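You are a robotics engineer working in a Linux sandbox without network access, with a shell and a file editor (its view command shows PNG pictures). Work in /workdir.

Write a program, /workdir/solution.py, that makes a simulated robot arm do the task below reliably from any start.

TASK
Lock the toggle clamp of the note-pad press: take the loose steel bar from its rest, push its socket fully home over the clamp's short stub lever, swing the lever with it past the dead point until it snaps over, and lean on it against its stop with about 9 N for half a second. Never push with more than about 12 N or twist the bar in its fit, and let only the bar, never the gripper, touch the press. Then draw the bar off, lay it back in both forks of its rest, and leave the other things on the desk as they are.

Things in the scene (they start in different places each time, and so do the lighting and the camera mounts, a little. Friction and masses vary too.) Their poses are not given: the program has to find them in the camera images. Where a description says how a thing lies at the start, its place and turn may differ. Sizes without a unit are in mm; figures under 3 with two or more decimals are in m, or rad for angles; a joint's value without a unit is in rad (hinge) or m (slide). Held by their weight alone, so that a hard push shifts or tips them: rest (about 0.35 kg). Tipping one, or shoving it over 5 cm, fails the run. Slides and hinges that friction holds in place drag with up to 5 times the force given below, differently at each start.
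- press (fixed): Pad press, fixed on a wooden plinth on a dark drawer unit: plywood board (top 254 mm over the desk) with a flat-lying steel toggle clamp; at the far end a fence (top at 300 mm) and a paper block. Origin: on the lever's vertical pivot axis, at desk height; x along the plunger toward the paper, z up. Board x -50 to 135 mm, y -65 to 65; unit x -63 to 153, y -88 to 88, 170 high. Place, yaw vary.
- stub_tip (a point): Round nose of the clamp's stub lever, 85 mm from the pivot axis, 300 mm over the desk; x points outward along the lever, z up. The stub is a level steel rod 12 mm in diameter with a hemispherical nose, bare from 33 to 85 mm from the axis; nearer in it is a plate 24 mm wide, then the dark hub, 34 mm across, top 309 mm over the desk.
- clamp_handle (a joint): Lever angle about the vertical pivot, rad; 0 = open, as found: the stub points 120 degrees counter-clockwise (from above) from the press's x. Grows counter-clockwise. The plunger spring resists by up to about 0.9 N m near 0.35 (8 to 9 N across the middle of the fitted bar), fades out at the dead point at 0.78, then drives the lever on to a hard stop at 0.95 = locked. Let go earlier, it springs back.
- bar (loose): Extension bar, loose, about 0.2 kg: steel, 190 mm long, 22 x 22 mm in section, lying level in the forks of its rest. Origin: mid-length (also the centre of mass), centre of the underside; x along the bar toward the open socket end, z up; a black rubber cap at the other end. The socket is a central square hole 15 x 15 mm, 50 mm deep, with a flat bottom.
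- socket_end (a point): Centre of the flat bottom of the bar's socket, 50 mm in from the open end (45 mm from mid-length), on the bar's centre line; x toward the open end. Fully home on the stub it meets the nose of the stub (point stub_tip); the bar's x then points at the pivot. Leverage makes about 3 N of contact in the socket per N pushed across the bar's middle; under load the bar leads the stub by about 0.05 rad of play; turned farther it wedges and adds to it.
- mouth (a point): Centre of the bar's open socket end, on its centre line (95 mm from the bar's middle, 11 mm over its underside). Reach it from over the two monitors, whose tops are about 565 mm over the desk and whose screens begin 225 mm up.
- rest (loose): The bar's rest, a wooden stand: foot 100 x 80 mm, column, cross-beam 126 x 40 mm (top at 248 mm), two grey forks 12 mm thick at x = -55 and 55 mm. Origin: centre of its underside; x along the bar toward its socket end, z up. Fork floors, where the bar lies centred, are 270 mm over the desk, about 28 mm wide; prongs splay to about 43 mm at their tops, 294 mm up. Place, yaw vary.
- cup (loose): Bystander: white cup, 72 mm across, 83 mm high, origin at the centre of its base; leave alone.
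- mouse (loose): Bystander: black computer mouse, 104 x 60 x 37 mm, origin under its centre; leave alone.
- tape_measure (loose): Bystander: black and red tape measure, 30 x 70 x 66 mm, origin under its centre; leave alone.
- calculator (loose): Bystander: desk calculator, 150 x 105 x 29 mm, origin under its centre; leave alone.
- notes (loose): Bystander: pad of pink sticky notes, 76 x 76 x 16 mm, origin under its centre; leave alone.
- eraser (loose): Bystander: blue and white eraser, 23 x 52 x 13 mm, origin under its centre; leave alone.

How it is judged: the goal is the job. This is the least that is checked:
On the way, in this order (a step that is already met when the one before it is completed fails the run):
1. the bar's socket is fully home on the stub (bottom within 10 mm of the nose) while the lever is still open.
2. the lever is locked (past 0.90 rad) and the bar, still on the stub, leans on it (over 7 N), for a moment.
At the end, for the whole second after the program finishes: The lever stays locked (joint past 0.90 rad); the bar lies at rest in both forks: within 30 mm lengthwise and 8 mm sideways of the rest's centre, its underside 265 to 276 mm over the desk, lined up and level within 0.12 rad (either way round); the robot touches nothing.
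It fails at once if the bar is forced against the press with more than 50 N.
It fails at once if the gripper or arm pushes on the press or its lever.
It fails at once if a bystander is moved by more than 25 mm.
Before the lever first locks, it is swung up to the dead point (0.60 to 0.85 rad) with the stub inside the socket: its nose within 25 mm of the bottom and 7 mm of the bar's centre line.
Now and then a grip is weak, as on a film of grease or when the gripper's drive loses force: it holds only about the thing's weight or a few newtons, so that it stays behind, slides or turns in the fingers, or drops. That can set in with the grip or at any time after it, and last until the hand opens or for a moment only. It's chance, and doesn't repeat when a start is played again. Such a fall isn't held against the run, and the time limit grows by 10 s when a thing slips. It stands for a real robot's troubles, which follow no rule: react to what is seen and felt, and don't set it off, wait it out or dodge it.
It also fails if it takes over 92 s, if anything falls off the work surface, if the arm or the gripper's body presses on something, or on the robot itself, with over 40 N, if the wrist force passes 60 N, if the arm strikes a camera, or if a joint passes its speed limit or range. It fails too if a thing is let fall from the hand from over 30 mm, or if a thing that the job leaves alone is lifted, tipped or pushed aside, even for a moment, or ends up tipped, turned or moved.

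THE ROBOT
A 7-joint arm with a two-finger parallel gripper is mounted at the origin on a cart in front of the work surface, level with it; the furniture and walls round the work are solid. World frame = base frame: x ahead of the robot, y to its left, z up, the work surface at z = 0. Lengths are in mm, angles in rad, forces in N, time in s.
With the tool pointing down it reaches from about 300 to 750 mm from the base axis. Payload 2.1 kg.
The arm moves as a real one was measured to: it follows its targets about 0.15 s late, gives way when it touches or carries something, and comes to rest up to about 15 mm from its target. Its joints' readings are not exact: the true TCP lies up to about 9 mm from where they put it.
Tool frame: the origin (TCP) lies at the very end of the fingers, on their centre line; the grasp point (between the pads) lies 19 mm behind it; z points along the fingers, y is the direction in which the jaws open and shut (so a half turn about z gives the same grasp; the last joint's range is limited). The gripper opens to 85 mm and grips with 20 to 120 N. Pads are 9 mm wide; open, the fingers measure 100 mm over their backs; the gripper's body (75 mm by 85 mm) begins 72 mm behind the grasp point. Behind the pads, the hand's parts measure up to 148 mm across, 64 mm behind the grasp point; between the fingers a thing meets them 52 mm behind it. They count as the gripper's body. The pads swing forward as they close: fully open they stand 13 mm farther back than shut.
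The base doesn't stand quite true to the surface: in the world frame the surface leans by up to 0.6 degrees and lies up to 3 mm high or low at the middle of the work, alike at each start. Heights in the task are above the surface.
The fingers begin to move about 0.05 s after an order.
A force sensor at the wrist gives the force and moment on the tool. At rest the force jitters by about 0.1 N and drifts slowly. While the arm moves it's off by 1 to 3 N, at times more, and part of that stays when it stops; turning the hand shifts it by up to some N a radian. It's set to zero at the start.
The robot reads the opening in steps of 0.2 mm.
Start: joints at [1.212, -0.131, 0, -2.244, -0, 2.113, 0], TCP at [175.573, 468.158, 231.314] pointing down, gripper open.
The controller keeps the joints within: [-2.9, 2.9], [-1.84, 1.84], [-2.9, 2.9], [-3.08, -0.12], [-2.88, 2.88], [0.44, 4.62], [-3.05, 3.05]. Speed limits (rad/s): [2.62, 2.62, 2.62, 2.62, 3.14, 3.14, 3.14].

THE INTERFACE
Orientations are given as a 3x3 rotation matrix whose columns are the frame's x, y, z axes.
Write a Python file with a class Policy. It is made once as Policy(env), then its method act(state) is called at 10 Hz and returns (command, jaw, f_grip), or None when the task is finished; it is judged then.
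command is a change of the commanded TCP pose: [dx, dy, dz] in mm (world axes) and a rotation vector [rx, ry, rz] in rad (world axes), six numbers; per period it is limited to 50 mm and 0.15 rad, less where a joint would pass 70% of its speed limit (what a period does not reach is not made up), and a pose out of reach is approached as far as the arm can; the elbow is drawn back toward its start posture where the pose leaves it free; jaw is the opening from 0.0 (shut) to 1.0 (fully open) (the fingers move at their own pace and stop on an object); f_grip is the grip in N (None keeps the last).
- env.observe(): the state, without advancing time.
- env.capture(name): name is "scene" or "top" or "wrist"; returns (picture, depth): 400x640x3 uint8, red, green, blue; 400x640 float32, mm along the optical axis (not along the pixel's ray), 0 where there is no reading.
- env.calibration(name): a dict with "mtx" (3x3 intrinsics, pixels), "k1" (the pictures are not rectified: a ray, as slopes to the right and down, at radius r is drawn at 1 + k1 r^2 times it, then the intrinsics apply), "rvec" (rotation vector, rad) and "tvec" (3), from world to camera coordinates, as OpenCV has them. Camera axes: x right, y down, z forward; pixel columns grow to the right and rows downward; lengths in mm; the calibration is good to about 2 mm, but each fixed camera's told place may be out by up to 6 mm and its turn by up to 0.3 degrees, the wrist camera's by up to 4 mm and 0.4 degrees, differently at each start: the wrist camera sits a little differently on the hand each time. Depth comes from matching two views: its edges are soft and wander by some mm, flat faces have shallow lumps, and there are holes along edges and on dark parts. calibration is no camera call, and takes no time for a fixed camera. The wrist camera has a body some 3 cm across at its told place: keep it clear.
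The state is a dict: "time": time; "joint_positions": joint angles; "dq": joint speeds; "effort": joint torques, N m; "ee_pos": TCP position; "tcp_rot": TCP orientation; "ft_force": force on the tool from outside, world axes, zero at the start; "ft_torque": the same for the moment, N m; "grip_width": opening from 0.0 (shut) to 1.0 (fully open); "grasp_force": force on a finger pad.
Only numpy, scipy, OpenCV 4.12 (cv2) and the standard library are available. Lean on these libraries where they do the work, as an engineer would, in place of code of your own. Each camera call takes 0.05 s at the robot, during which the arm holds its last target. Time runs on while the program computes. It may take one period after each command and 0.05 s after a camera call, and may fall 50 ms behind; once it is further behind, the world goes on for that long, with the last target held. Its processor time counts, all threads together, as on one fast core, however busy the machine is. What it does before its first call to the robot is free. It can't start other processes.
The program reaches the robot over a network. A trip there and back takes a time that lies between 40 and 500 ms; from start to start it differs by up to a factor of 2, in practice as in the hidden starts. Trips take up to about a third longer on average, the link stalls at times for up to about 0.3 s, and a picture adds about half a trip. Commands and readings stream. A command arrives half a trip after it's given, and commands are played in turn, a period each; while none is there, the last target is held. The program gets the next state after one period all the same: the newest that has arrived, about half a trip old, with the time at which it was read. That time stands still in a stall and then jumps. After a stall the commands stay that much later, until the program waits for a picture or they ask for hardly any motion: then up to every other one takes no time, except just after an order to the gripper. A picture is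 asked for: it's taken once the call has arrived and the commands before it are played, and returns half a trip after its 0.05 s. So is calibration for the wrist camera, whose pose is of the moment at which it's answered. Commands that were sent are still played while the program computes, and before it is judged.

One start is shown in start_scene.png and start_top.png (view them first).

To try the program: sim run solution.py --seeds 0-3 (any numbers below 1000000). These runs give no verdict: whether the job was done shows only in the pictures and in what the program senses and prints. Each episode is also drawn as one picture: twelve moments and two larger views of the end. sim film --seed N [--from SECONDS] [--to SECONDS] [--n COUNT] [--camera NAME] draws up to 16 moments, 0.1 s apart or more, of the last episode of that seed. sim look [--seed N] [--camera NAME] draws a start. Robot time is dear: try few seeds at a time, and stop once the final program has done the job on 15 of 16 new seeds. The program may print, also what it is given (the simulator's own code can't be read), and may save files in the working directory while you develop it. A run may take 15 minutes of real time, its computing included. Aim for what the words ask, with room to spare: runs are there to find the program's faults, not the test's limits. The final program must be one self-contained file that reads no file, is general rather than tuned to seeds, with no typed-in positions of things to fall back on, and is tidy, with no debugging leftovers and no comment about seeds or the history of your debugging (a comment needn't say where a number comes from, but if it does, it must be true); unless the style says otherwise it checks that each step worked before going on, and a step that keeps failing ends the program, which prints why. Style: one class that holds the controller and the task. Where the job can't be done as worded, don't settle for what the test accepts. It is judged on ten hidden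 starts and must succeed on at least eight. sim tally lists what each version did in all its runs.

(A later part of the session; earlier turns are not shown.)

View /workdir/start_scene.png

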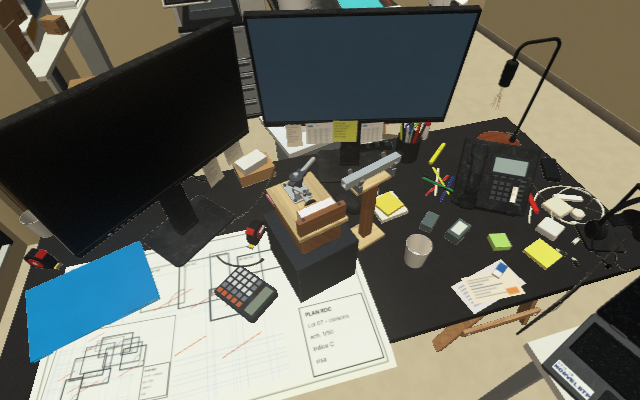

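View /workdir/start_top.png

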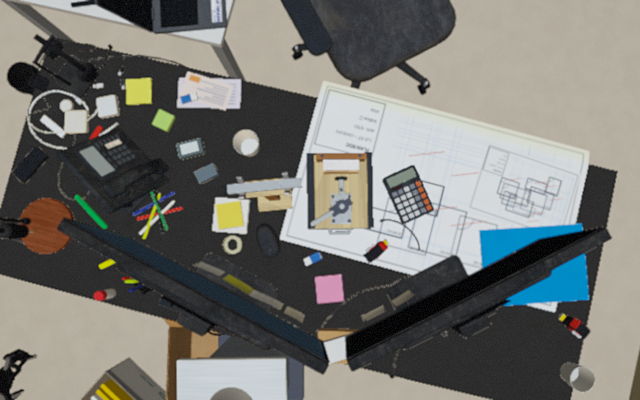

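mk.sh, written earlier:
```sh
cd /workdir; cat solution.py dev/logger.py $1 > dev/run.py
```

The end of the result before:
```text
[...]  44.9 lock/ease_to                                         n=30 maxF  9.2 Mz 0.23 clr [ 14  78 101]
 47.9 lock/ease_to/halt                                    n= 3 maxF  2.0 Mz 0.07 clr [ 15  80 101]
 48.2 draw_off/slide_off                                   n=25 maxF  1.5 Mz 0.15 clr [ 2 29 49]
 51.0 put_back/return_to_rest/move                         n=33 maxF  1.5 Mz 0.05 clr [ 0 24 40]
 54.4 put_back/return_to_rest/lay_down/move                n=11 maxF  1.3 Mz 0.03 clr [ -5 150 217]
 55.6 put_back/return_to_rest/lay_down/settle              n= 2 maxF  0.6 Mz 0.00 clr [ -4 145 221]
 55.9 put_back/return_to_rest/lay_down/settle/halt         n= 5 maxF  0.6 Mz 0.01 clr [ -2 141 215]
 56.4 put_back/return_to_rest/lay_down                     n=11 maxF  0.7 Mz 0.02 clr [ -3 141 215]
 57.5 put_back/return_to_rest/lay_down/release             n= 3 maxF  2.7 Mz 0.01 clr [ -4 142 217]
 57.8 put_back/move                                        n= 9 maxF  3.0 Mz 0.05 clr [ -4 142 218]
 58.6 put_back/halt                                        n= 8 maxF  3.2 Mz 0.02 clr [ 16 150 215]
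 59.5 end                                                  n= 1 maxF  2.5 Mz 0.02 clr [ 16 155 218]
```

```bash
cd /workdir && cp solution.py dev/v16.py && PYTHONPATH=dev python3 - <<'E'
from ed import *
rep('''        """The bar's pose from its top face and cap end, searched for round a guess; None if not there."""''',
'''        """The bar's pose from its top and its cap end, searched for round a guess; None if not there.
        Hanging on the round stub it may have rolled, so its width is taken well below its top."""''')
rep('''        for band in (5, 3):
            x, y, z = within(face, points).T
            top = (abs(x) < 140) & (abs(y) < 15) & (abs(z) < band)
            core = top & (abs(y) < 7)
''','''        for band in (6, 4, 4):
            x, y, z = within(face, points).T
            top = (abs(x) < 140) & (abs(y) < 15) & (z > -8) & (z < band)
            core = top & (abs(y) < 7) & (z > -band)
''')
rep("if not 18 < np.sqrt(12) * y[top].std() < 26:","if not 18 < np.sqrt(12) * y[top].std() < 28:")
E
cat > dev/cmp.py <<'E'
from off import *
import v16
np.set_printoptions(precision=2,suppress=True,linewidth=200,floatmode='fixed')
for f in sorted(glob.glob('/workdir/data/s[0-9]*.pkl'),key=os.path.getmtime)[-int(sys.argv[1]):]:
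    name=f[15:-4]
    try: e,p=load(name)
    except Exception as x: print(name,x);continue
    rest=e.d['rest']
    for i in range(6,len(e.S)):
        if e.S[i][0]!='wrist': continue
        e.i=i;pts=p.wrist_cloud()[0]
        if p.width<30: g,a=p.held,(6,70)
        else: g,a=np.linalg.inv(p.tool)@rest,(20,20)
        o=v16.Policy.fit_bar(pts,g,*a);n=p.fit_bar(pts,g,*a)
        if n is not None:
            x,y,z=within(n,pts).T;w=y[(abs(x)<140)&(abs(y)<15)&(z>3)&(z<15)].std()*12**.5
        if o is None or n is None: print(name,i,'w%.0f'%p.width,o is None,n is None, '' if n is None else (twist(np.linalg.inv(g)@n,np.eye(4)),w))
        else: print(name,i,'w%.0f'%p.width,twist(np.linalg.inv(o)@n,np.eye(4))*[1,1,1,100,100,100],'%.1f'%w)
E
cd dev && python3 cmp.py 7
```

```text
256195 6 w85 [ 0.02 -0.09  0.00  0.00 -0.01  0.07] 22.0
256195 7 w85 [-0.04 -0.02  0.00 -0.00 -0.01 -0.01] 20.9
256195 8 w53 [ 0.00 -0.01  0.00  0.00 -0.00  0.02] 20.9
256195 9 w17 [-0.01 -0.03  0.00  0.00 -0.01 -0.07] 20.8
256195 10 w17 [-0.02 -0.05  0.00  0.00 -0.00 -0.13] 20.8
256195 11 w17 [-0.12 -0.03  0.01  0.00 -0.01 -0.08] 20.7
256195 12 w17 [-0.15 -0.03  0.00  0.00 -0.02 -0.07] 20.6
256195 13 w17 [-0.07 -0.02  0.00  0.00 -0.01 -0.05] 20.7
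256195 14 w17 [-0.04 -0.06  0.00  0.00 -0.01 -0.10] 20.7
256195 15 w17 [-0.04 -0.02  0.00  0.00 -0.02 -0.07] 20.6
256195 16 w17 [-0.13 -0.05  0.00  0.00 -0.01 -0.04] 20.7
256195 17 w17 [-0.04 -0.06  0.00  0.00 -0.01 -0.06] 20.7
256195 18 w42 [-0.26 -0.00  0.00  0.00 -0.01  0.01] 20.9
260021 6 w85 [ 0.00 -0.46  0.00  0.00 -0.01 -0.14] 22.6
260021 7 w85 [-0.03 -0.00  0.00  0.00 -0.01 -0.02] 20.9
260021 8 w53 [-0.18 -0.04  0.00 -0.00 -0.01 -0.04] 20.9
260021 9 w18 [-0.14 -0.03  0.00  0.00 -0.02 -0.06] 21.2
260021 10 w18 [-0.02 -0.05  0.00  0.00 -0.00 -0.05] 21.1
260021 11 w18 [-0.20 -0.00  0.00 -0.00 -0.02  0.02] 20.9
260021 12 w18 [-0.09 -0.05  0.00  0.00 -0.01 -0.09] 20.9
260021 13 w18 [-0.12 -0.03  0.00  0.00 -0.01 -0.07] 20.8
260021 14 w18 [-0.13 -0.02  0.00  0.00 -0.02 -0.00] 20.8
260021 15 w18 [-0.08 -0.03  0.01  0.00 -0.02 -0.10] 20.8
260021 16 w18 [-0.09 -0.04  0.00  0.00 -0.02 -0.05] 20.8
260021 17 w18 [-0.06 -0.00  0.00  0.00 -0.01 -0.00] 21.0
260021 18 w42 [-0.06  0.01 -0.00  0.00 -0.01 -0.03] 20.8
285656 6 w85 [ 0.00 -0.93 -0.00 -0.00 -0.02 -0.06] 23.0
285656 7 w85 [-0.06 -0.04  0.00  0.00 -0.02  0.02] 20.7
285656 8 w52 [-0.30 -0.02  0.00 -0.00 -0.01  0.01] 20.6
285656 9 w17 [-0.05  0.02  0.00 -0.00 -0.01  0.05] 20.9
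285656 10 w17 [-0.07  0.02  0.00 -0.00 -0.01  0.06] 20.9
285656 11 w17 [-0.05 -0.02  0.00 -0.00 -0.01  0.00] 20.6
285656 12 w18 [-0.09 -0.04  0.00  0.00 -0.01  0.00] 20.5
285656 13 w16 [-0.08  0.01  0.00 -0.00 -0.02  0.09] 20.4
285656 14 w42 True False (array([ 28.79,   7.97, -18.11,   0.00,   0.04,  -0.03]), np.float64(23.974785081793435))
285656 15 w17 [-0.09 -0.00  0.00 -0.00 -0.01  0.05] 20.8
285656 16 w17 [-0.03  0.01  0.00 -0.00 -0.01  0.05] 20.8
285656 17 w17 [-0.16 -0.02  0.00 -0.00 -0.02  0.02] 20.8
285656 18 w17 [-0.07 -0.02  0.00 -0.00 -0.02 -0.03] 20.7
285656 19 w17 [-0.10  0.00  0.00 -0.00 -0.02  0.04] 20.8
285656 20 w17 [-0.12 -0.01  0.00  0.00 -0.02  0.03] 20.8
285656 21 w42 [-0.06  0.00  0.00  0.00 -0.01 -0.04] 20.6
250386 6 w85 [-0.23 -1.03 -0.03 -0.00 -0.07 -0.10] 23.0
250386 7 w85 [-0.02 -0.02 -0.00  0.00 -0.00  0.00] 20.9
250386 8 w53 [-0.01 -0.03 -0.00 -0.00  0.00 -0.03] 20.9
250386 9 w17 [-0.13  0.02  0.00 -0.00 -0.01  0.05] 21.0
250386 10 w17 [-0.20  0.01  0.00  0.00 -0.02 -0.00] 20.9
250386 11 w17 [-0.05  0.00  0.00  0.00 -0.01 -0.00] 20.7
250386 12 w17 [-0.05  0.05  0.00  0.00 -0.01 -0.01] 20.6
250386 13 w17 [-0.04 -0.01  0.00  0.00 -0.01 -0.00] 20.6
250386 14 w17 [-0.18  0.05  0.00  0.00 -0.01  0.10] 20.8
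250386 15 w17 [-0.04  0.00  0.00 -0.00 -0.02 -0.00] 20.7
250386 16 w17 [-0.11 -0.02  0.00  0.00 -0.02 -0.20] 20.7
250386 17 w17 [-0.07 -0.02  0.00  0.00 -0.01 -0.01] 20.6
250386 18 w42 [-0.11  0.01 -0.00  0.00 -0.00  0.06] 20.9
294280 6 w85 [-0.05 -0.72 -0.03 -0.00  0.03 -0.18] 22.6
294280 7 w85 [-0.03  0.02  0.00  0.00 -0.00  0.01] 20.9
294280 8 w52 [-0.06 -0.01  0.00 -0.00 -0.01 -0.03] 21.0
294280 9 w17 [-0.13 -0.07  0.00  0.00 -0.01 -0.13] 21.1
294280 10 w17 [-0.12 -0.03  0.00  0.00 -0.01 -0.05] 21.0
294280 11 w17 [-0.17  0.02  0.00 -0.00 -0.02  0.04] 20.8
294280 12 w17 [-0.22 -0.02  0.00  0.00 -0.02 -0.05] 20.7
294280 13 w17 [-0.11  0.00  0.00  0.00 -0.01 -0.02] 20.8
294280 14 w24 True False (array([ -0.60,   1.37, -15.81,  -0.00,  -0.09,   0.03]), np.float64(23.23673317804902))
294280 15 w24 True False (array([ -0.69,   1.42, -15.71,  -0.00,  -0.09,   0.03]), np.float64(23.40480762259595))
294280 16 w24 True False (array([ -0.52,   1.36, -15.74,  -0.00,  -0.09,   0.03]), np.float64(23.212478685775384))
280144 6 w85 [ 0.06 -0.93 -0.01  0.00  0.01  0.05] 23.5
280144 7 w85 [-0.02 -0.01  0.00  0.00 -0.01 -0.01] 20.8
280144 8 w54 [-0.02 -0.04 -0.00 -0.00 -0.01  0.01] 21.0
280144 9 w18 [-0.13 -0.02  0.00  0.00 -0.01 -0.08] 21.4
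280144 10 w18 [ 0.00  0.03  0.00 -0.00 -0.01  0.06] 21.4
280144 11 w18 [-0.29  0.01  0.00 -0.00 -0.02  0.03] 21.2
280144 12 w18 [-0.12 -0.00  0.00 -0.00 -0.02 -0.03] 21.1
280144 13 w18 [-0.07  0.00  0.00 -0.00 -0.01 -0.00] 21.2
280144 14 w18 [-0.09  0.02  0.00  0.00 -0.01 -0.01] 21.2
280144 15 w18 [-0.02 -0.01  0.00 -0.00 -0.01 -0.01] 21.0
280144 16 w24 True True 
280144 17 w24 True True 
280144 18 w24 True True 
310907 6 w85 [-0.04 -0.81 -0.00 -0.00 -0.03 -0.06] 23.1
310907 7 w85 [-0.01 -0.02  0.00  0.00 -0.01  0.01] 20.9
310907 8 w53 [-0.15 -0.04 -0.00 -0.00 -0.00 -0.00] 20.9
310907 9 w17 [-0.18 -0.00  0.00  0.00 -0.02 -0.02] 21.2
310907 10 w17 [-0.02 -0.01  0.00 -0.00 -0.01 -0.02] 21.0
310907 11 w17 [-0.11  0.00  0.00  0.00 -0.01  0.01] 20.8
310907 12 w17 [-0.07 -0.00  0.00 -0.00 -0.01 -0.00] 20.5
310907 13 w24 True False (array([-26.58,  -0.59, -43.16,   0.00,  -0.43,   0.01]), np.float64(22.964848344664365))
310907 14 w24 True False (array([-27.73,  -0.71, -42.80,  -0.00,  -0.43,   0.01]), np.float64(23.12579697313808))
310907 15 w24 True False (array([-29.52,  -0.87, -43.07,  -0.00,  -0.43,   0.01]), np.float64(23.05948142975627))
```

```bash
cd /workdir && PYTHONPATH=dev python3 - <<'E'
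from ed import *
rep('''SPARE_TILT = 0.1              # how much more or less the hand may lean
''','''SPARE_TILT = 0.1              # how far off that lean the bar may be gripped
TILT_RANGE = (0.03, 0.6)      # how little and how much the hand may lean
''')
rep('''        excess = dead_zone(twist(self.held, np.linalg.inv(self.hand))[4], SPARE_TILT)
        return bar @ pose(pitch=-excess) @ np.linalg.inv(self.held)
''','''        tilt = pitch_of(bar @ np.linalg.inv(self.held))
        return bar @ pose(pitch=np.clip(tilt, *TILT_RANGE) - tilt) @ np.linalg.inv(self.held)
''')
rep('''            if home and not self.slipped:
                self.lever =''','''            sound = self.grip_usable() and not self.slipped
            if home and sound:
                self.lever =''')
rep('''            if self.slipped and self.on_the_stub():
                yield from self.regrip(angle)
            elif not''','''            if not sound and self.on_the_stub():
                yield from self.regrip(angle)
            elif not''')
between('''        """Pull the bar off in two stages''','''    def put_back''','''        """Pull the bar off in stages, so that a slip is seen while the stub still bears it."""
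        self.plan_exit()
        for gap in (HANG_GAP - 4, HANG_GAP + 12, SOCKET_DEPTH + STAND_OFF):
            yield from self.slide_off(LOCKED_ANGLE, gap, stop_on_slip=True)
            self.check_grip()
            if self.slipped and self.on_the_stub():
                yield from self.regrip(LOCKED_ANGLE)
                return False
        return self.gap > SOCKET_DEPTH - 1

''')
rep("if 13 < self.width < 25:    # the fingers flex, so the 22 mm bar reads narrower",
    "if 13 < self.width < 32:    # flexing fingers read less than 22 mm, a bar that has rolled more")
rep('''as far home as it will go, and take it anew."""''','''as far home as it will go, take it anew and level it."""''')
rep('''        yield from self.grip(self.bar)
''','''        yield from self.grip(self.bar)
        yield from self.move(self.holding(self.on_stub(angle, self.gap)), speed=50)
''')
rep("np.clip(offset + np.sign(side_force), -6, 6)[felt]","np.clip(offset + np.sign(side_force), -5, 5)[felt]")
rep('''    def slide_off(self, angle, gap=SOCKET_DEPTH + STAND_OFF):''','''    def slide_off(self, angle, gap=SOCKET_DEPTH + STAND_OFF, stop_on_slip=False):''')
rep('''        for _ in range(120):
            left, pull =''','''        for _ in range(120):
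            if stop_on_slip and self.slipped and self.on_the_stub():
                return
            left, pull =''')
rep('''        leaning = 0
        for _ in range(200):''','''        leaning, pried_open = 0, self.width + 8
        for _ in range(200):''')
rep("self.width > 2 * BAR_HALF_WIDTH + 4:","self.width > pried_open:")
rep('''"the bar has dropped out of the hand, and the monitors bar the way to the desk"''','''"the bar is no longer seen in the hand"''')
rep('''        lift = 0.2 * dead_zone(upward, 0.7) - 0.3 * np.clip(dead_zone(height, 0.0 if self.angle < self.entry_until else 1.5), -4, 4)
''','''        leeway = 0.0 if self.angle < self.entry_until else 1.5
        lift = 0.2 * dead_zone(upward, 0.7) - 0.3 * np.clip(dead_zone(height, leeway), -4, 4)
''')
rep('''            raised = cv2.morphologyEx(np.uint8(valid & (abs(points[..., 2] - 280) < 45)), cv2.MORPH_CLOSE, np.ones((3, 3)))
''','''            raised = np.uint8(valid & (abs(points[..., 2] - 280) < 45))
            raised = cv2.morphologyEx(raised, cv2.MORPH_CLOSE, np.ones((3, 3)))
''')
E
awk 'length>120{print FILENAME": "FNR}' solution.py
sh dev/mk.sh dev/inj_on.py; sim run dev/run.py --seeds 23; python3 dev/show.py; sh dev/mk.sh dev/inj_swing.py; sim run dev/run.py --seeds 21;  python3 dev/show.py
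```

```text
seed 23: stopped at 39.46 s: the arm or the gripper's body pressed on something with over 40 N (arm wrist1 on monitor_right_c0) (39.46 s)
  peaks (forces smoothed over 0.04 s; joint_speed as a share of its limit): {'wrist_N': 2.93, 'joint_speed': 0.27}
  printed:
    log 310907
    prongs [[194.0, -110.0], [183.0, -159.0], [87.0, -86.0], [76.0, -134.0]] slant 0.20 room 346 back 0.0
    17.5 SLIP take_and_fit/take/halt d [0.1 3.3] -0.001 w 16.3 gap 76.3
    inject 32.65
    36.5 SLIP take_and_fit/seat/push_on d [-21.3  44.2] 0.433 w 24.0 gap 27.0
seed 23 drawn, picture: /workdir/pics/film_31_23.png
1 run
  0.0 cross_monitors/move                                  n=59 maxF 11.2 Mz 0.49 clr [ 64 110 114]
  6.3 find_stub/settle                                     n= 1 maxF  9.9 Mz 0.50 clr [ 60 109 134]
  6.4 find_stub/settle/halt                                n= 3 maxF 10.1 Mz 0.53 clr [ 57 108 136]
  6.7 find_stub/move                                       n= 8 maxF  0.9 Mz 0.08 clr [ 56 101 126]
  7.7 find_stub/settle                                     n=25 maxF  1.6 Mz 0.08 clr [44 60 79]
 10.2 find_stub/settle/halt                                n= 6 maxF  0.9 Mz 0.05 clr [51 79 93]
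 10.8 find_bar/move                                        n=14 maxF  1.2 Mz 0.04 clr [39 78 92]
 12.6 find_bar/settle                                      n= 1 maxF  1.1 Mz 0.01 clr [ 37 114 183]
 12.7 find_bar/settle/halt                                 n= 4 maxF  0.7 Mz 0.02 clr [ 36 117 189]
 13.1 take_and_fit/take/grip/halt                          n= 2 maxF  0.7 Mz 0.03 clr [ 36 120 195]
 13.4 take_and_fit/take/grip/move                          n=17 maxF  0.8 Mz 0.05 clr [  9 110 192]
 15.2 take_and_fit/take/grip/settle                        n= 1 maxF  0.7 Mz 0.01 clr [  8 109 191]
 15.3 take_and_fit/take/grip/settle/halt                   n= 3 maxF  0.8 Mz 0.03 clr [  8 106 188]
 15.6 take_and_fit/take/grip/wait                          n= 7 maxF  1.6 Mz 0.03 clr [  8 105 187]
 16.3 take_and_fit/take/move                               n= 5 maxF  1.6 Mz 0.01 clr [  8 105 187]
 16.9 take_and_fit/take/halt                               n= 4 maxF  2.6 Mz 0.04 clr [ 10 104 186]
 17.4 take_and_fit/take/lay_down/move                      n= 3 maxF  2.4 Mz 0.02 clr [ 13 104 186]
 17.8 take_and_fit/take/lay_down/settle                    n= 5 maxF  2.8 Mz 0.03 clr [ 13 104 185]
 18.3 take_and_fit/take/lay_down/settle/halt               n= 4 maxF  2.8 Mz 0.03 clr [ 13 106 187]
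 18.7 take_and_fit/take/lay_down                           n=10 maxF  0.6 Mz 0.02 clr [ 11 109 190]
 19.7 take_and_fit/take/lay_down/release                   n= 3 maxF  3.7 Mz 0.03 clr [ 10 109 190]
 20.0 take_and_fit/take/grip/halt                          n= 2 maxF  2.4 Mz 0.01 clr [ 10 109 190]
 20.2 take_and_fit/take/grip/move                          n= 4 maxF  2.6 Mz 0.01 clr [ 10 109 190]
 20.7 take_and_fit/take/grip/settle                        n= 5 maxF  2.7 Mz 0.02 clr [  7 108 190]
 21.2 take_and_fit/take/grip/settle/halt                   n= 5 maxF  2.6 Mz 0.02 clr [  7 105 188]
 21.7 take_and_fit/take/grip/wait                          n= 7 maxF  2.7 Mz 0.05 clr [  8 105 188]
 22.4 take_and_fit/take/move                               n= 5 maxF  2.7 Mz 0.04 clr [  8 105 188]
 23.0 take_and_fit/take/halt                               n= 4 maxF  0.9 Mz 0.02 clr [  9 103 187]
 23.4 take_and_fit/take/move                               n= 9 maxF  0.9 Mz 0.03 clr [ 13 103 187]
 24.4 take_and_fit/take/halt                               n= 5 maxF  0.7 Mz 0.02 clr [ 33 114 186]
 24.9 take_and_fit/move                                    n=17 maxF  1.6 Mz 0.07 clr [34 65 80]
 26.7 take_and_fit/settle                                  n= 6 maxF  1.5 Mz 0.06 clr [33 57 78]
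 27.3 take_and_fit/settle/halt                             n= 2 maxF  0.4 Mz 0.03 clr [33 57 82]
 27.5 take_and_fit/seat/push_on/settle                     n= 6 maxF  0.7 Mz 0.02 clr [32 57 82]
 28.2 take_and_fit/seat/push_on/settle/halt                n= 4 maxF  0.7 Mz 0.04 clr [32 58 83]
 28.6 take_and_fit/seat/push_on                            n=77 maxF  2.8 Mz 0.12 clr [24 60 84]
 36.4 take_and_fit/seat/regrip/grip/release                n= 3 maxF  2.7 Mz 0.04 clr [ 25  74 113]
 36.8 take_and_fit/seat/regrip/grip/halt                   n= 2 maxF  2.4 Mz 0.03 clr [ 25  76 115]
 37.0 take_and_fit/seat/regrip/grip/move                   n= 2 maxF  2.3 Mz 0.01 clr [ 25  76 115]
seed 21: ran (61.78 s, 0.08 s of it while the program computed)
  peaks (forces smoothed over 0.04 s; joint_speed as a share of its limit): {'wrist_N': 9.58, 'joint_speed': 0.39}
  printed:
    log 294280
    prongs [[219.0, -81.0], [206.0, -129.0], [113.0, -52.0], [100.0, -100.0]] slant 0.00 room 427 back 0.0
    inject 32.1667
    42.0 SLIP lock/ease_to/halt d [ 0.7 13.1] 0.088 w 24.0 gap 0.5
    42.7 bar seen, off by [ 0.072  0.592  0.064  0.005 -0.003  0.04 ]
    exit [0.2 0. ] room 332
    60.4 bar seen, off by [-0.604 -0.102  0.447 -0.     0.002  0.015]
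    Clamp locked and bar laid back at 60.4 s
seed 21 drawn, picture: /workdir/pics/film_32_21.png
1 run
  0.0 cross_monitors/move                                  n=58 maxF  4.5 Mz 0.06 clr [ 47 158 166]
  6.3 find_stub/settle                                     n= 2 maxF  2.5 Mz 0.06 clr [ 40 158 195]
  6.5 find_stub/settle/halt                                n=10 maxF  2.6 Mz 0.07 clr [ 38 158 199]
  7.5 find_stub/move                                       n= 7 maxF  0.7 Mz 0.04 clr [ 38 144 185]
  8.5 find_stub/settle                                     n= 4 maxF  1.0 Mz 0.02 clr [ 45 111 153]
  8.9 find_stub/settle/halt                                n= 4 maxF  0.8 Mz 0.02 clr [ 46 104 149]
  9.3 find_bar/move                                        n=11 maxF  1.2 Mz 0.02 clr [ 29 101 150]
 10.7 find_bar/settle                                      n= 5 maxF  0.9 Mz 0.01 clr [ 18 116 202]
 11.2 find_bar/settle/halt                                 n= 3 maxF  0.6 Mz 0.01 clr [ 19 128 215]
 11.5 take_and_fit/take/grip/halt                          n= 2 maxF  0.4 Mz 0.01 clr [ 19 129 215]
 11.9 take_and_fit/take/grip/move                          n=17 maxF  1.0 Mz 0.01 clr [ -2 117 214]
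 13.8 take_and_fit/take/grip/settle                        n=16 maxF  0.4 Mz 0.02 clr [ -4 113 212]
 15.4 take_and_fit/take/grip/settle/halt                   n= 2 maxF  0.5 Mz 0.01 clr [ -3 114 212]
 15.6 take_and_fit/take/grip/wait                          n= 7 maxF  1.0 Mz 0.01 clr [ -3 114 212]
 16.3 take_and_fit/take/move                               n= 5 maxF  2.3 Mz 0.02 clr [ -3 114 212]
 16.9 take_and_fit/take/halt                               n= 7 maxF  2.8 Mz 0.01 clr [ -2 114 213]
 17.6 take_and_fit/take/move                               n= 9 maxF  2.5 Mz 0.03 clr [  1 116 213]
 18.7 take_and_fit/take/halt                               n= 5 maxF  2.2 Mz 0.02 clr [ 15 122 212]
 19.2 take_and_fit/move                                    n=14 maxF  1.9 Mz 0.06 clr [ 15  67 115]
 20.7 take_and_fit/settle                                  n= 5 maxF  1.0 Mz 0.04 clr [ 11  55 114]
 21.2 take_and_fit/settle/halt                             n= 4 maxF  0.4 Mz 0.03 clr [ 11  55 115]
 21.6 take_and_fit/seat/push_on/settle                     n=14 maxF  0.6 Mz 0.04 clr [ 12  55 116]
 23.2 take_and_fit/seat/push_on/settle/halt                n= 3 maxF  0.3 Mz 0.02 clr [ 13  59 119]
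 23.5 take_and_fit/seat/push_on                            n=44 maxF  3.5 Mz 0.03 clr [ 13  59 119]
 27.9 lock/swing                                           n=106 maxF  9.6 Mz 0.18 clr [ 18  79 109]
 38.7 lock/ease_to                                         n=30 maxF  9.6 Mz 0.09 clr [ 20  85 114]
 41.7 lock/ease_to/halt                                    n= 2 maxF  2.1 Mz 0.00 clr [ 22  85 114]
 41.9 lock/regrip/grip/release                             n= 3 maxF  2.2 Mz 0.01 clr [ 22  85 114]
 42.3 lock/regrip/grip/halt                                n= 2 maxF  2.1 Mz 0.00 clr [ 23  86 114]
 42.5 lock/regrip/grip/move                                n= 8 maxF  2.5 Mz 0.01 clr [ 12  71 107]
 43.5 lock/regrip/grip/settle                              n=25 maxF  2.2 Mz 0.03 clr [ 0 53 94]
 46.0 lock/regrip/grip/settle/halt                         n= 2 maxF  2.1 Mz 0.02 clr [ 3 58 99]
 46.2 lock/regrip/grip/wait                                n= 7 maxF  3.7 Mz 0.11 clr [ 3 58 99]
 46.9 lock/regrip/move                                     n= 7 maxF  2.0 Mz 0.08 clr [ 4 58 99]
 47.8 draw_off/slide_off                                   n=40 maxF  3.2 Mz 0.19 clr [13 72 94]
 52.1 put_back/return_to_rest/move                         n=32 maxF  1.8 Mz 0.08 clr [20 87 83]
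 55.4 put_back/return_to_rest/lay_down/move                n=11 maxF  0.7 Mz 0.04 clr [ -3 120 208]
 56.7 put_back/return_to_rest/lay_down/settle              n= 3 maxF  0.7 Mz 0.04 clr [ -4 116 214]
 57.0 put_back/return_to_rest/lay_down/settle/halt         n= 5 maxF  0.6 Mz 0.02 clr [ -1 112 210]
 57.5 put_back/return_to_rest/lay_down                     n= 9 maxF  0.6 Mz 0.02 clr [ -2 112 210]
 58.4 put_back/return_to_rest/lay_down/release             n= 3 maxF  3.8 Mz 0.01 clr [ -3 112 210]
 58.7 put_back/move                                        n= 9 maxF  2.4 Mz 0.02 clr [ -3 113 211]
 59.6 put_back/halt                                        n= 6 maxF  3.0 Mz 0.01 clr [ 20 121 210]
 60.2 end                                                  n= 1 maxF  2.4 Mz 0.01 clr [ 22 125 212]
```

```bash
cd /workdir && PYTHONPATH=dev python3 - <<'E'
from ed import *
rep('''SPARE_TILT = 0.1              # how far off that lean the bar may be gripped
''','')
rep('''    def grip(self, expected):
        """Close the fingers on the middle of the bar, which lies or hangs about where expected."""''',
'''    def grip(self, expected, slant=0.0):
        """Close the fingers on the middle of the bar, which lies or hangs about where expected.
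        The hand does not follow a hanging bar's droop: that would take the wrist toward the monitors."""''')
rep("goal = pose(bar[:3, 3], heading(bar), np.clip(pitch_of(bar), -SPARE_TILT, SPARE_TILT)) @ self.hand",
    "goal = pose(bar[:3, 3], heading(bar), slant) @ self.hand")
rep("yield from self.grip(self.bar)\n","yield from self.grip(self.bar, pitch_of(self.on_stub(angle, self.gap)))\n")
rep('''        change = twist(self.held, np.linalg.inv(self.hand))
        return abs(change[0]) < 20 and abs(change[2]) < 10 and abs(change[4]) < SPARE_TILT + 0.05
''','''        hand = np.linalg.inv(self.held)
        x, _, z = hand[:3, 3] - self.hand[:3, 3]
        return abs(x) < 20 and abs(z) < 10 and 0 < pitch_of(hand) < TILT_RANGE[1] - SLANT
''')
E
grep -n SPARE solution.py
sh dev/mk.sh dev/inj_on.py; sim run dev/run.py --seeds 23; python3 dev/show.py | tail -42
```

```text
seed 23: ran (36.13 s, 0.05 s of it while the program computed)
  peaks (forces smoothed over 0.04 s; joint_speed as a share of its limit): {'wrist_N': 2.92, 'joint_speed': 0.27}
  printed:
    log 310907
    prongs [[194.0, -110.0], [183.0, -159.0], [87.0, -86.0], [76.0, -134.0]] slant 0.20 room 346 back 0.0
    21.6 SLIP take_and_fit/settle/halt d [0.4 0.7] 0.013 w 15.9 gap 58.2
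    inject 27.3
    31.2 SLIP take_and_fit/seat/push_on d [57.6 66.9] -1.39 w 24.0 gap 139.8
    Stopped at 34.8 s: the bar is no longer seen in the hand
seed 23 drawn, picture: /workdir/pics/film_33_23.png
1 run
  0.0 cross_monitors/move                                  n=59 maxF 11.2 Mz 0.49 clr [ 64 110 114]
  6.3 find_stub/settle                                     n= 1 maxF  9.9 Mz 0.50 clr [ 60 109 134]
  6.4 find_stub/settle/halt                                n= 3 maxF 10.1 Mz 0.53 clr [ 57 108 136]
  6.7 find_stub/move                                       n= 8 maxF  0.9 Mz 0.08 clr [ 56 101 126]
  7.7 find_stub/settle                                     n=25 maxF  1.6 Mz 0.08 clr [44 60 79]
 10.2 find_stub/settle/halt                                n= 6 maxF  0.9 Mz 0.05 clr [51 79 93]
 10.8 find_bar/move                                        n=14 maxF  1.2 Mz 0.04 clr [39 78 92]
 12.6 find_bar/settle                                      n= 1 maxF  1.1 Mz 0.01 clr [ 37 114 183]
 12.7 find_bar/settle/halt                                 n= 4 maxF  0.7 Mz 0.02 clr [ 36 117 189]
 13.1 take_and_fit/take/grip/halt                          n= 2 maxF  0.7 Mz 0.03 clr [ 36 120 195]
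 13.4 take_and_fit/take/grip/move                          n=17 maxF  0.9 Mz 0.05 clr [  9 110 192]
 15.2 take_and_fit/take/grip/settle                        n= 1 maxF  0.7 Mz 0.01 clr [  8 108 191]
 15.3 take_and_fit/take/grip/settle/halt                   n= 3 maxF  0.8 Mz 0.03 clr [  8 106 188]
 15.6 take_and_fit/take/grip/wait                          n= 7 maxF  1.5 Mz 0.03 clr [  8 105 187]
 16.3 take_and_fit/take/move                               n= 5 maxF  2.9 Mz 0.02 clr [  8 105 187]
 16.9 take_and_fit/take/halt                               n= 4 maxF  2.7 Mz 0.04 clr [ 10 103 186]
 17.4 take_and_fit/take/move                               n= 9 maxF  3.4 Mz 0.04 clr [ 13 103 186]
 18.4 take_and_fit/take/halt                               n= 5 maxF  2.8 Mz 0.04 clr [ 34 114 184]
 18.9 take_and_fit/move                                    n=17 maxF  2.0 Mz 0.07 clr [35 65 79]
 20.7 take_and_fit/settle                                  n= 6 maxF  0.8 Mz 0.07 clr [33 57 77]
 21.3 take_and_fit/settle/halt                             n= 2 maxF  0.3 Mz 0.02 clr [33 57 81]
 21.5 take_and_fit/seat/push_on/settle                     n=14 maxF  0.8 Mz 0.05 clr [33 57 81]
 23.0 take_and_fit/seat/push_on/settle/halt                n= 3 maxF  0.4 Mz 0.06 clr [35 62 86]
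 23.3 take_and_fit/seat/push_on                            n=78 maxF  2.8 Mz 0.08 clr [26 62 86]
 31.1 take_and_fit/return_to_rest/move                     n=32 maxF  3.0 Mz 0.04 clr [ 27  76 113]
 34.4 end                                                  n= 1 maxF  2.5 Mz 0.01 clr [108 189 169]
```

```bash
cd /workdir && python3 dev/show.py - 18.5 31.5 3
```

View /workdir/pics/film_33_23.png

```text
 18.6 halt       a -0.719 g  78.6 m [-1.65 -2.71 47.98] r [0.41 0.49 1.31] F [-0.14  0.10 -2.54] M [-0.09  0.01 -0.02] u [0.00 0.00 0.00] w 16.8 gf 101
 18.9 move       a -0.726 g  78.6 m [-0.96 -1.62 46.23] r [0.11 0.60 1.34] F [0.00 0.00 0.00] M [0.00 0.00 0.00] u [-0.49 -2.81  0.63] w 16.8 gf 101
 19.3 move       a -0.718 g  76.5 m [-0.50 -3.67 45.93] r [-0.44  0.85  1.21] F [-0.13  0.54  0.38] M [-0.09 -0.02  0.01] u [ -2.75 -15.07   2.98] w 16.8 gf 101
 19.6 move       a -0.579 g  56.8 m [85.07 72.95 32.85] r [-3.99  3.37 39.51] F [-0.16  0.96  0.25] M [-0.11 -0.11  0.02] u [  1.84 -17.49   2.05] w 16.8 gf 101
 19.9 move       a -0.243 g  47.1 m [62.83 30.65 35.84] r [-3.99 12.29 14.65] F [-0.63  0.14  0.48] M [ 0.03 -0.43  0.05] u [-2.34 -9.12  0.10] w 16.8 gf 101
 20.2 move       a -0.030 g  57.7 m [42.52  2.83 30.63] r [-1.54 18.31  0.34] F [-0.15 -1.04  0.60] M [ 0.29 -0.42 -0.06] u [-0.36 -0.24 -0.47] w 16.8 gf 101
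 20.5 move       a 0.017 g  63.7 m [34.89 -3.27 26.18] r [-0.38 20.21 -1.71] F [-0.01  0.25  1.67] M [-0.01 -0.52  0.04] u [ 0.34  0.40 -6.30] w 16.8 gf 101
 20.8 settle     a 0.046 g  66.4 m [29.06 -8.45  4.20] r [-1.44 22.12 -3.86] F [-0.76 -0.14 -0.27] M [ 0.07 -0.62  0.03] u [2.02 1.78 0.26] w 16.8 gf 101
 21.1 settle     a 0.023 g  60.8 m [34.28 -4.11  2.18] r [-0.10 20.50 -2.01] F [0.14 0.12 0.35] M [ 0.01 -0.39  0.04] u [ 0.39  0.83 -0.08] w 16.8 gf 101
 21.4 halt       a 0.011 g  58.4 m [36.67 -1.87  3.19] r [ 0.55 19.77 -0.97] F [-0.21 -0.10  0.19] M [ 0.07 -0.46  0.01] u [0.00 0.00 0.00] w 16.8 gf 101
 21.8 settle     a 0.009 g  58.2 m [36.88 -1.59  3.40] r [ 0.62 18.68 -0.85] F [-0.11  0.15  0.07] M [-0.03 -0.40  0.05] u [0.15 0.42 0.17] w 15.9 gf 105
 22.1 settle     a 0.001 g  58.3 m [36.71 -0.09  2.04] r [ 0.67 19.09 -0.11] F [ 0.29 -0.11  0.12] M [ 0.04 -0.32  0.02] u [-0.01 -0.38  0.54] w 15.9 gf 105
 22.4 settle     a -0.017 g  55.4 m [39.69  3.17  2.58] r [ 0.79 18.96  1.62] F [-0.48  0.04 -0.02] M [ 0.01 -0.52  0.04] u [-0.81 -0.93  0.37] w 15.9 gf 105
 22.7 settle     a -0.019 g  54.9 m [40.20  3.44  2.82] r [ 0.82 19.00  1.74] F [-0.47 -0.22 -0.04] M [ 0.08 -0.52  0.01] u [-0.75 -0.90  0.29] w 15.9 gf 105
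 23.0 halt       a -0.006 g  57.2 m [37.88  1.02  2.88] r [ 0.21 19.83  0.53] F [-0.34 -0.09 -0.00] M [ 0.03 -0.49  0.04] u [0.00 0.00 0.00] w 15.9 gf 105
 23.3 push_on    a -0.000 g  57.8 m [37.24  0.05  2.77] r [ 0.00 20.12  0.02] F [0.00 0.00 0.00] M [0.00 0.00 0.00] u [ 0.96 -0.05 -0.29] w 15.9 gf 105
 23.6 push_on    a 0.001 g  57.4 m [37.67 -0.27  2.78] r [ 0.02 20.12 -0.19] F [-0.20  0.12  0.16] M [-0.04 -0.07  0.02] u [ 0.96  0.14 -0.30] w 15.9 gf 105
 23.9 push_on    a 0.000 g  54.8 m [40.23 -0.48  2.11] r [ 0.02 20.14 -0.48] F [ 0.08 -0.14  0.13] M [ 0.05  0.01 -0.02] u [ 0.99 -0.10 -0.15] w 15.9 gf 105
 24.2 push_on    a -0.004 g  52.1 m [42.89  0.41  1.42] r [ 0.06 20.13  0.01] F [-0.16  0.28  0.22] M [-0.07 -0.06  0.02] u [ 0.98 -0.32 -0.22] w 15.9 gf 105
 24.5 push_on    a -0.003 g  49.4 m [45.59  0.41  1.09] r [ 0.24 20.17  0.17] F [ 0.14  0.02 -0.07] M [-0.01  0.05  0.00] u [ 0.97 -0.10 -0.27] w 15.9 gf 105
 24.8 push_on    a -0.004 g  47.2 m [47.81  0.61  0.42] r [ 0.24 20.28  0.32] F [-0.25 -0.12  0.42] M [ 0.04 -0.08 -0.01] u [ 0.99 -0.25 -0.17] w 15.9 gf 105
 25.1 push_on    a -0.004 g  44.9 m [50.08  0.70  0.46] r [ 0.29 20.31  0.34] F [-0.09 -0.25  0.73] M [ 0.08 -0.07 -0.03] u [ 0.94 -0.25 -0.33] w 15.9 gf 105
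 25.4 push_on    a -0.004 g  42.8 m [52.20  0.63 -0.03] r [ 0.33 20.35  0.29] F [ 0.00 -0.19  1.04] M [ 0.05 -0.06 -0.02] u [ 1.11 -0.24  0.53] w 15.9 gf 105
 25.7 push_on    a -0.005 g  40.7 m [54.31  0.75  0.20] r [ 0.35 20.41  0.36] F [-0.27 -0.30  1.05] M [ 0.09 -0.14 -0.04] u [ 0.97 -0.31 -0.14] w 15.9 gf 105
 26.0 push_on    a -0.002 g  37.8 m [57.18  0.27  0.28] r [ 0.11 20.18  0.15] F [ 0.09 -0.17  0.72] M [ 0.07 -0.01 -0.01] u [ 0.99 -0.05 -0.03] w 15.9 gf 105
 26.3 push_on    a 0.001 g  34.8 m [60.17 -0.10  0.27] r [-0.04 19.96 -0.05] F [-0.21 -0.37  0.61] M [ 0.11 -0.08 -0.04] u [ 0.98  0.07 -0.11] w 15.9 gf 105
 26.6 push_on    a 0.001 g  31.8 m [63.21 -0.12  0.05] r [ 0.02 19.97 -0.08] F [-0.33 -0.44  1.01] M [ 0.13 -0.14 -0.03] u [ 0.93  0.02 -0.84] w 15.9 gf 105
 26.9 push_on    a 0.008 g  28.9 m [66.12 -1.09  0.22] r [-0.38 19.38 -0.60] F [-0.28  0.11  0.55] M [ 0.01 -0.10  0.02] u [ 0.87  0.65 -1.33] w 15.9 gf 105
 27.2 push_on    a 0.015 g  27.8 m [67.21 -1.16  0.50] r [-1.66 17.89 -0.06] F [-0.41 -0.38  0.84] M [ 0.12 -0.10 -0.02] u [ 0.89  0.72 -1.35] w 15.9 gf 105
 27.5 push_on    a -0.005 g  22.9 m [72.14  2.60 -0.48] r [-1.25 14.82  2.55] F [0.19 0.04 2.51] M [0.05 0.11 0.01] u [ 0.99 -0.24 -0.36] w 24.0 gf 0
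 27.8 push_on    a 0.002 g  20.1 m [75.00  1.27  2.92] r [ 0.20 11.58  1.42] F [-0.25 -0.12  2.72] M [ 0.06  0.07 -0.00] u [ 1.02  0.38 -0.00] w 24.0 gf 0
 28.1 push_on    a 0.005 g  17.9 m [77.28 -0.49  4.20] r [ 0.23  9.80 -0.23] F [-0.32 -0.19  1.94] M [ 0.07  0.13 -0.01] u [ 0.98  0.12 -0.37] w 24.0 gf 0
 28.4 push_on    a 0.005 g  15.7 m [79.50 -0.85  4.84] r [ 0.12  9.04 -0.64] F [0.26 0.13 2.04] M [-0.03  0.31  0.01] u [ 0.97  0.23 -0.45] w 24.0 gf 0
 28.7 push_on    a 0.005 g  14.0 m [81.24 -0.81  4.73] r [ 0.12  8.44 -0.60] F [ 0.09 -0.22  2.05] M [ 0.08  0.27 -0.02] u [ 0.98  0.26 -0.32] w 24.0 gf 0
 29.0 push_on    a 0.002 g  12.3 m [82.82 -0.39  3.81] r [ 0.08  8.06 -0.30] F [-0.27 -0.23  2.23] M [ 0.08  0.16 -0.01] u [1.03 0.05 0.21] w 24.0 gf 0
 29.3 push_on    a 0.004 g  10.2 m [84.90 -0.83  2.67] r [ 0.03  7.82 -0.68] F [-0.32  0.09  2.81] M [0.01 0.11 0.02] u [1.05 0.31 0.42] w 24.0 gf 0
 29.6 push_on    a 0.007 g   8.1 m [87.07 -1.32  3.35] r [ 0.13  7.37 -1.10] F [ 0.06 -0.07  2.19] M [ 0.04  0.28 -0.00] u [1.02 0.30 0.06] w 24.0 gf 0
 29.9 push_on    a 0.001 g   5.4 m [89.81 -0.49  4.40] r [ 0.07  6.92 -0.49] F [-0.01 -0.30  2.44] M [ 0.11  0.24 -0.01] u [ 1.00 -0.08 -0.15] w 24.0 gf 0
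 30.2 push_on    a -0.002 g   2.4 m [92.80 -0.13  3.48] r [-0.22  6.62 -0.21] F [-0.19 -0.46  2.25] M [ 0.15  0.21 -0.03] u [ 1.01 -0.11 -0.00] w 24.0 gf 0
 30.5 push_on    a -0.000 g  -0.4 m [95.64 -0.43  4.23] r [-0.16  5.97 -0.47] F [-0.21 -0.06  2.49] M [ 0.04  0.19 -0.01] u [ 1.00  0.04 -0.07] w 24.0 gf 0
 30.8 push_on    a -0.000 g  -3.1 m [98.40 -0.78  4.34] r [-0.11  5.80 -0.82] F [-0.04 -0.50  2.75] M [ 0.19  0.23 -0.03] u [ 1.00 -0.09  0.02] w 24.0 gf 0
 31.1 move       a -0.007 g 139.8 m [  82.76 -105.88  -50.16] r [-16.22 145.33  18.34] F [-0.13 -0.14  2.19] M [-0.03  0.32 -0.00] u [-0.02  0.00  1.57] w 24.0 gf 0
```

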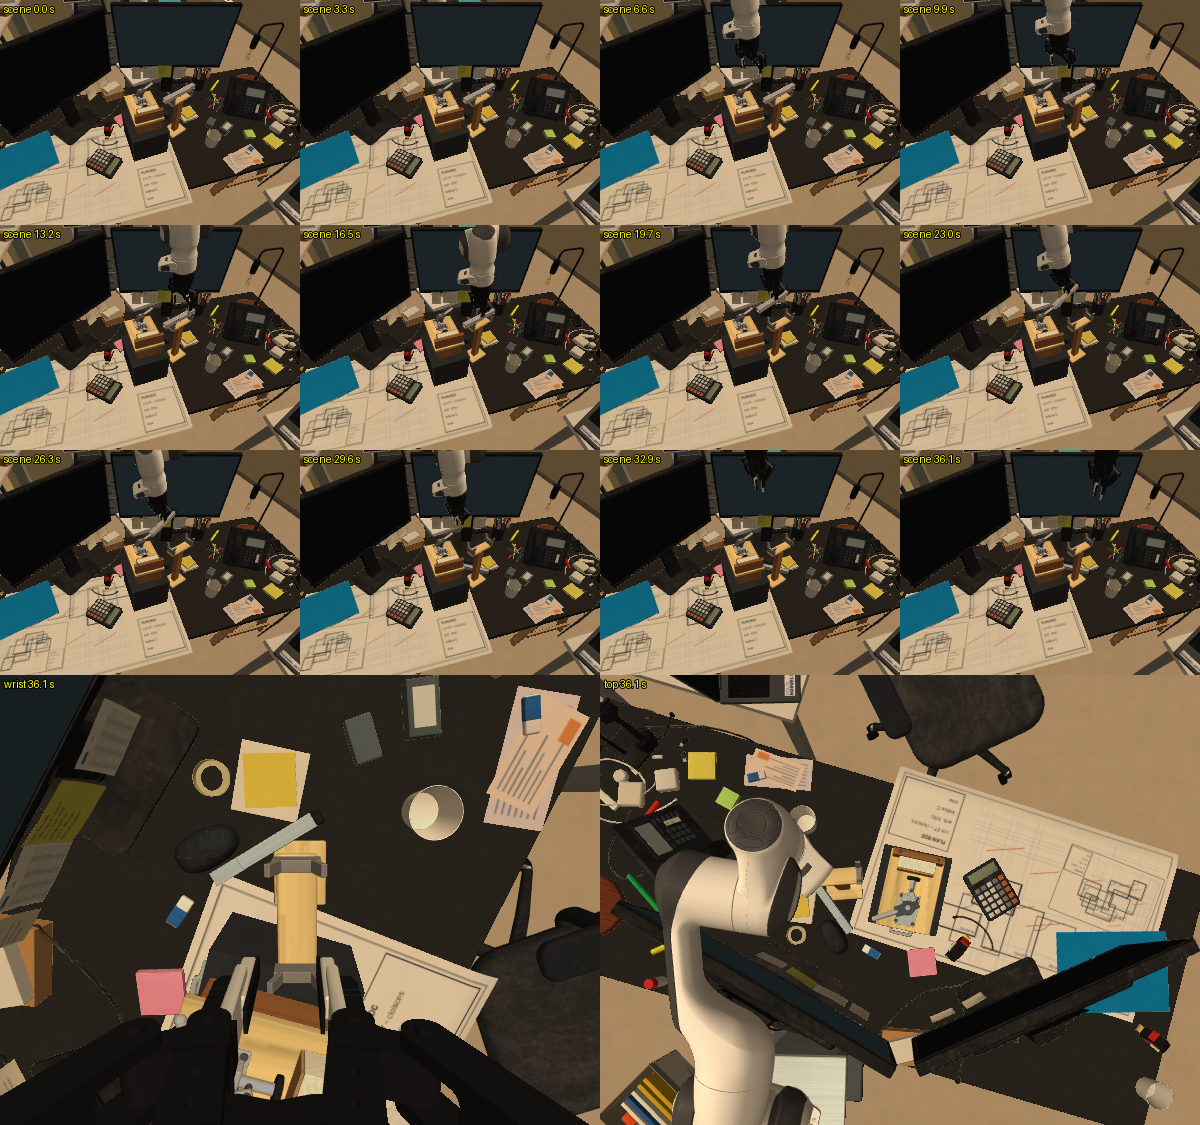

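```bash
cd /workdir && PYTHONPATH=dev python3 - <<'E'
from ed import *
rep('''        dx, dy, dz = line[:3] * np.sign(line[0])
''','''        dx, dy, dz = line[:3] * np.sign(line[0])
        if dx < np.cos(0.7):
            return None
''')
rep('''            print(f"Stopped at {self.time:.1f} s: {reason}")
            return None
''','''            self.report(f"stopped, because {reason}")
            return None

    def report(self, news):
        print(f"{self.time:4.1f} s: {news}")
''')
rep('''        print(f"Clamp locked and bar laid back at {self.time:.1f} s")
''','''        self.report("done")
''')
rep('''            if self.slipped:
                yield from self.lay_down()
''','''            if self.slipped:
                self.report("the bar has slipped; laying it down to take it anew")
                yield from self.lay_down()
''')
rep('''                self.lever = pose(-self.gap''','''                self.report(f"the socket is home, {self.gap:+.1f} mm from where the cameras put that")
                self.lever = pose(-self.gap''')
rep('''take it anew and level it."""
''','''take it anew and level it."""
        self.report("the bar has slipped; taking it anew on the stub")
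''')
rep('''        return abs(x) < 20 and abs(y) < 6 and''','''        self.report(f"the bar lies {x:+.1f} mm along, {y:+.1f} mm across and {z:+.1f} mm above its old place")
        return abs(x) < 20 and abs(y) < 6 and''')
rep('''            if leaning > 6:
''','''            if leaning > 6:
                self.report(f"leaning with {self.push_across()[0]:.1f} N, the bar at {self.angle:.2f} rad")
''')
E
sh dev/mk.sh; sim run dev/run.py --seeds 24-27; python3 dev/sumr.py 4
```

```text
seed 24: ran (54.77 s, 0.05 s of it while the program computed)
  peaks (forces smoothed over 0.04 s; joint_speed as a share of its limit): {'wrist_N': 9.95, 'joint_speed': 0.33}
  printed:
    log 256443
    prongs [[231.0, -118.0], [210.0, -163.0], [132.0, -71.0], [110.0, -117.0]] slant 0.00 room 388 back 0.0
    26.9 s: the socket is home, +0.5 mm from where the cameras put that
    38.0 s: leaning with 8.6 N, the bar at 1.04 rad
    exit [0.2 0. ] room 348
    53.4 bar seen, off by [-0.18  -1.869  0.019 -0.     0.006  0.004]
    53.4 s: the bar lies -0.2 mm along, -1.9 mm across and +0.0 mm above its old place
    53.4 s: done
seed 25: ran (55.43 s, 0.07 s of it while the program computed)
  peaks (forces smoothed over 0.04 s; joint_speed as a share of its limit): {'wrist_N': 9.46, 'joint_speed': 0.29}
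  printed:
    log 303353
    prongs [[228.0, -126.0], [214.0, -175.0], [123.0, -96.0], [109.0, -144.0]] slant 0.00 room 402 back 0.0
    26.7 s: the socket is home, -0.2 mm from where the cameras put that
    37.4 s: leaning with 9.1 N, the bar at 1.00 rad
    exit [0.2 0. ] room 372
    54.0 bar seen, off by [-0.905 -1.171  0.303  0.     0.007 -0.   ]
    54.0 s: the bar lies -0.9 mm along, -1.2 mm across and +0.3 mm above its old place
    54.0 s: done
seed 26: ran (54.87 s, 0.05 s of it while the program computed)
  peaks (forces smoothed over 0.04 s; joint_speed as a share of its limit): {'wrist_N': 12.16, 'joint_speed': 0.32}
  printed:
    log 267072
    prongs [[196.0, -113.0], [175.0, -159.0], [96.0, -68.0], [75.0, -114.0]] slant 0.00 room 419 back 0.0
    27.1 s: the socket is home, -0.7 mm from where the cameras put that
    37.0 s: leaning with 8.5 N, the bar at 0.98 rad
    exit [0.2 0. ] room 353
    53.5 bar seen, off by [ 7.500e-02 -1.032e+00  3.330e-01 -0.000e+00  5.000e-03  1.000e-03]
    53.5 s: the bar lies +0.1 mm along, -1.0 mm across and +0.3 mm above its old place
    53.5 s: done
seed 27: ran (54.22 s, 0.11 s of it while the program computed)
  peaks (forces smoothed over 0.04 s; joint_speed as a share of its limit): {'wrist_N': 8.94, 'joint_speed': 0.33}
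  printed:
    log 305035
    prongs [[238.0, -66.0], [223.0, -114.0], [132.0, -34.0], [118.0, -82.0]] slant 0.00 room 439 back 0.0
    26.6 s: the socket is home, -1.7 mm from where the cameras put that
    37.5 s: leaning with 9.0 N, the bar at 1.01 rad
    exit [0.2 0. ] room 365
    52.8 bar seen, off by [-0.349 -1.182 -0.073 -0.     0.004  0.005]
    52.8 s: the bar lies -0.3 mm along, -1.2 mm across and -0.1 mm above its old place
    52.8 s: done
seed 24 drawn, picture: /workdir/pics/film_37_24.png
seed 25 drawn, picture: /workdir/pics/film_37_25.png
seed 26 drawn, picture: /workdir/pics/film_37_26.png
seed 27 drawn, picture: /workdir/pics/film_37_27.png
4 run
305035 T53 piv [ 633. -359.] 1.96 rest [ 634. -165.  284.] -1.48 clr [  5.  75. 112.] | on: side 0.7 gap -1.3 | sw 10.9s pk 8.7 lean 8.6 |F| 9.3 ang 1.01 gap 5.2 Mz 0.40/-0.01 S 34 | off 1.9
256443 T53 piv [ 619. -344.] 2.10 rest [ 635. -138.  284.] -1.49 clr [ 5. 54. 89.] | on: side 1.0 gap 0.3 | sw 11.0s pk 8.1 lean 8.6 |F| 8.9 ang 1.04 gap 0.8 Mz 0.44/0.01 S 29 | off 4.1
303353 T54 piv [ 630. -346.] 2.07 rest [ 667. -133.  286.] -1.35 clr [  2.  63. 102.] | on: side 0.7 gap -0.2 | sw 10.7s pk 8.3 lean 8.7 |F| 9.1 ang 1.00 gap 1.7 Mz 0.43/0.06 S 30 | off 1.6
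267072 T53 piv [ 624. -368.] 2.07 rest [ 659. -195.  286.] -1.50 clr [ 2. 68. 90.] | on: side 0.8 gap -0.6 | sw 10.0s pk 8.6 lean 8.4 |F| 8.7 ang 0.98 gap 2.0 Mz 0.35/-0.01 S 31 | off 2.4
```

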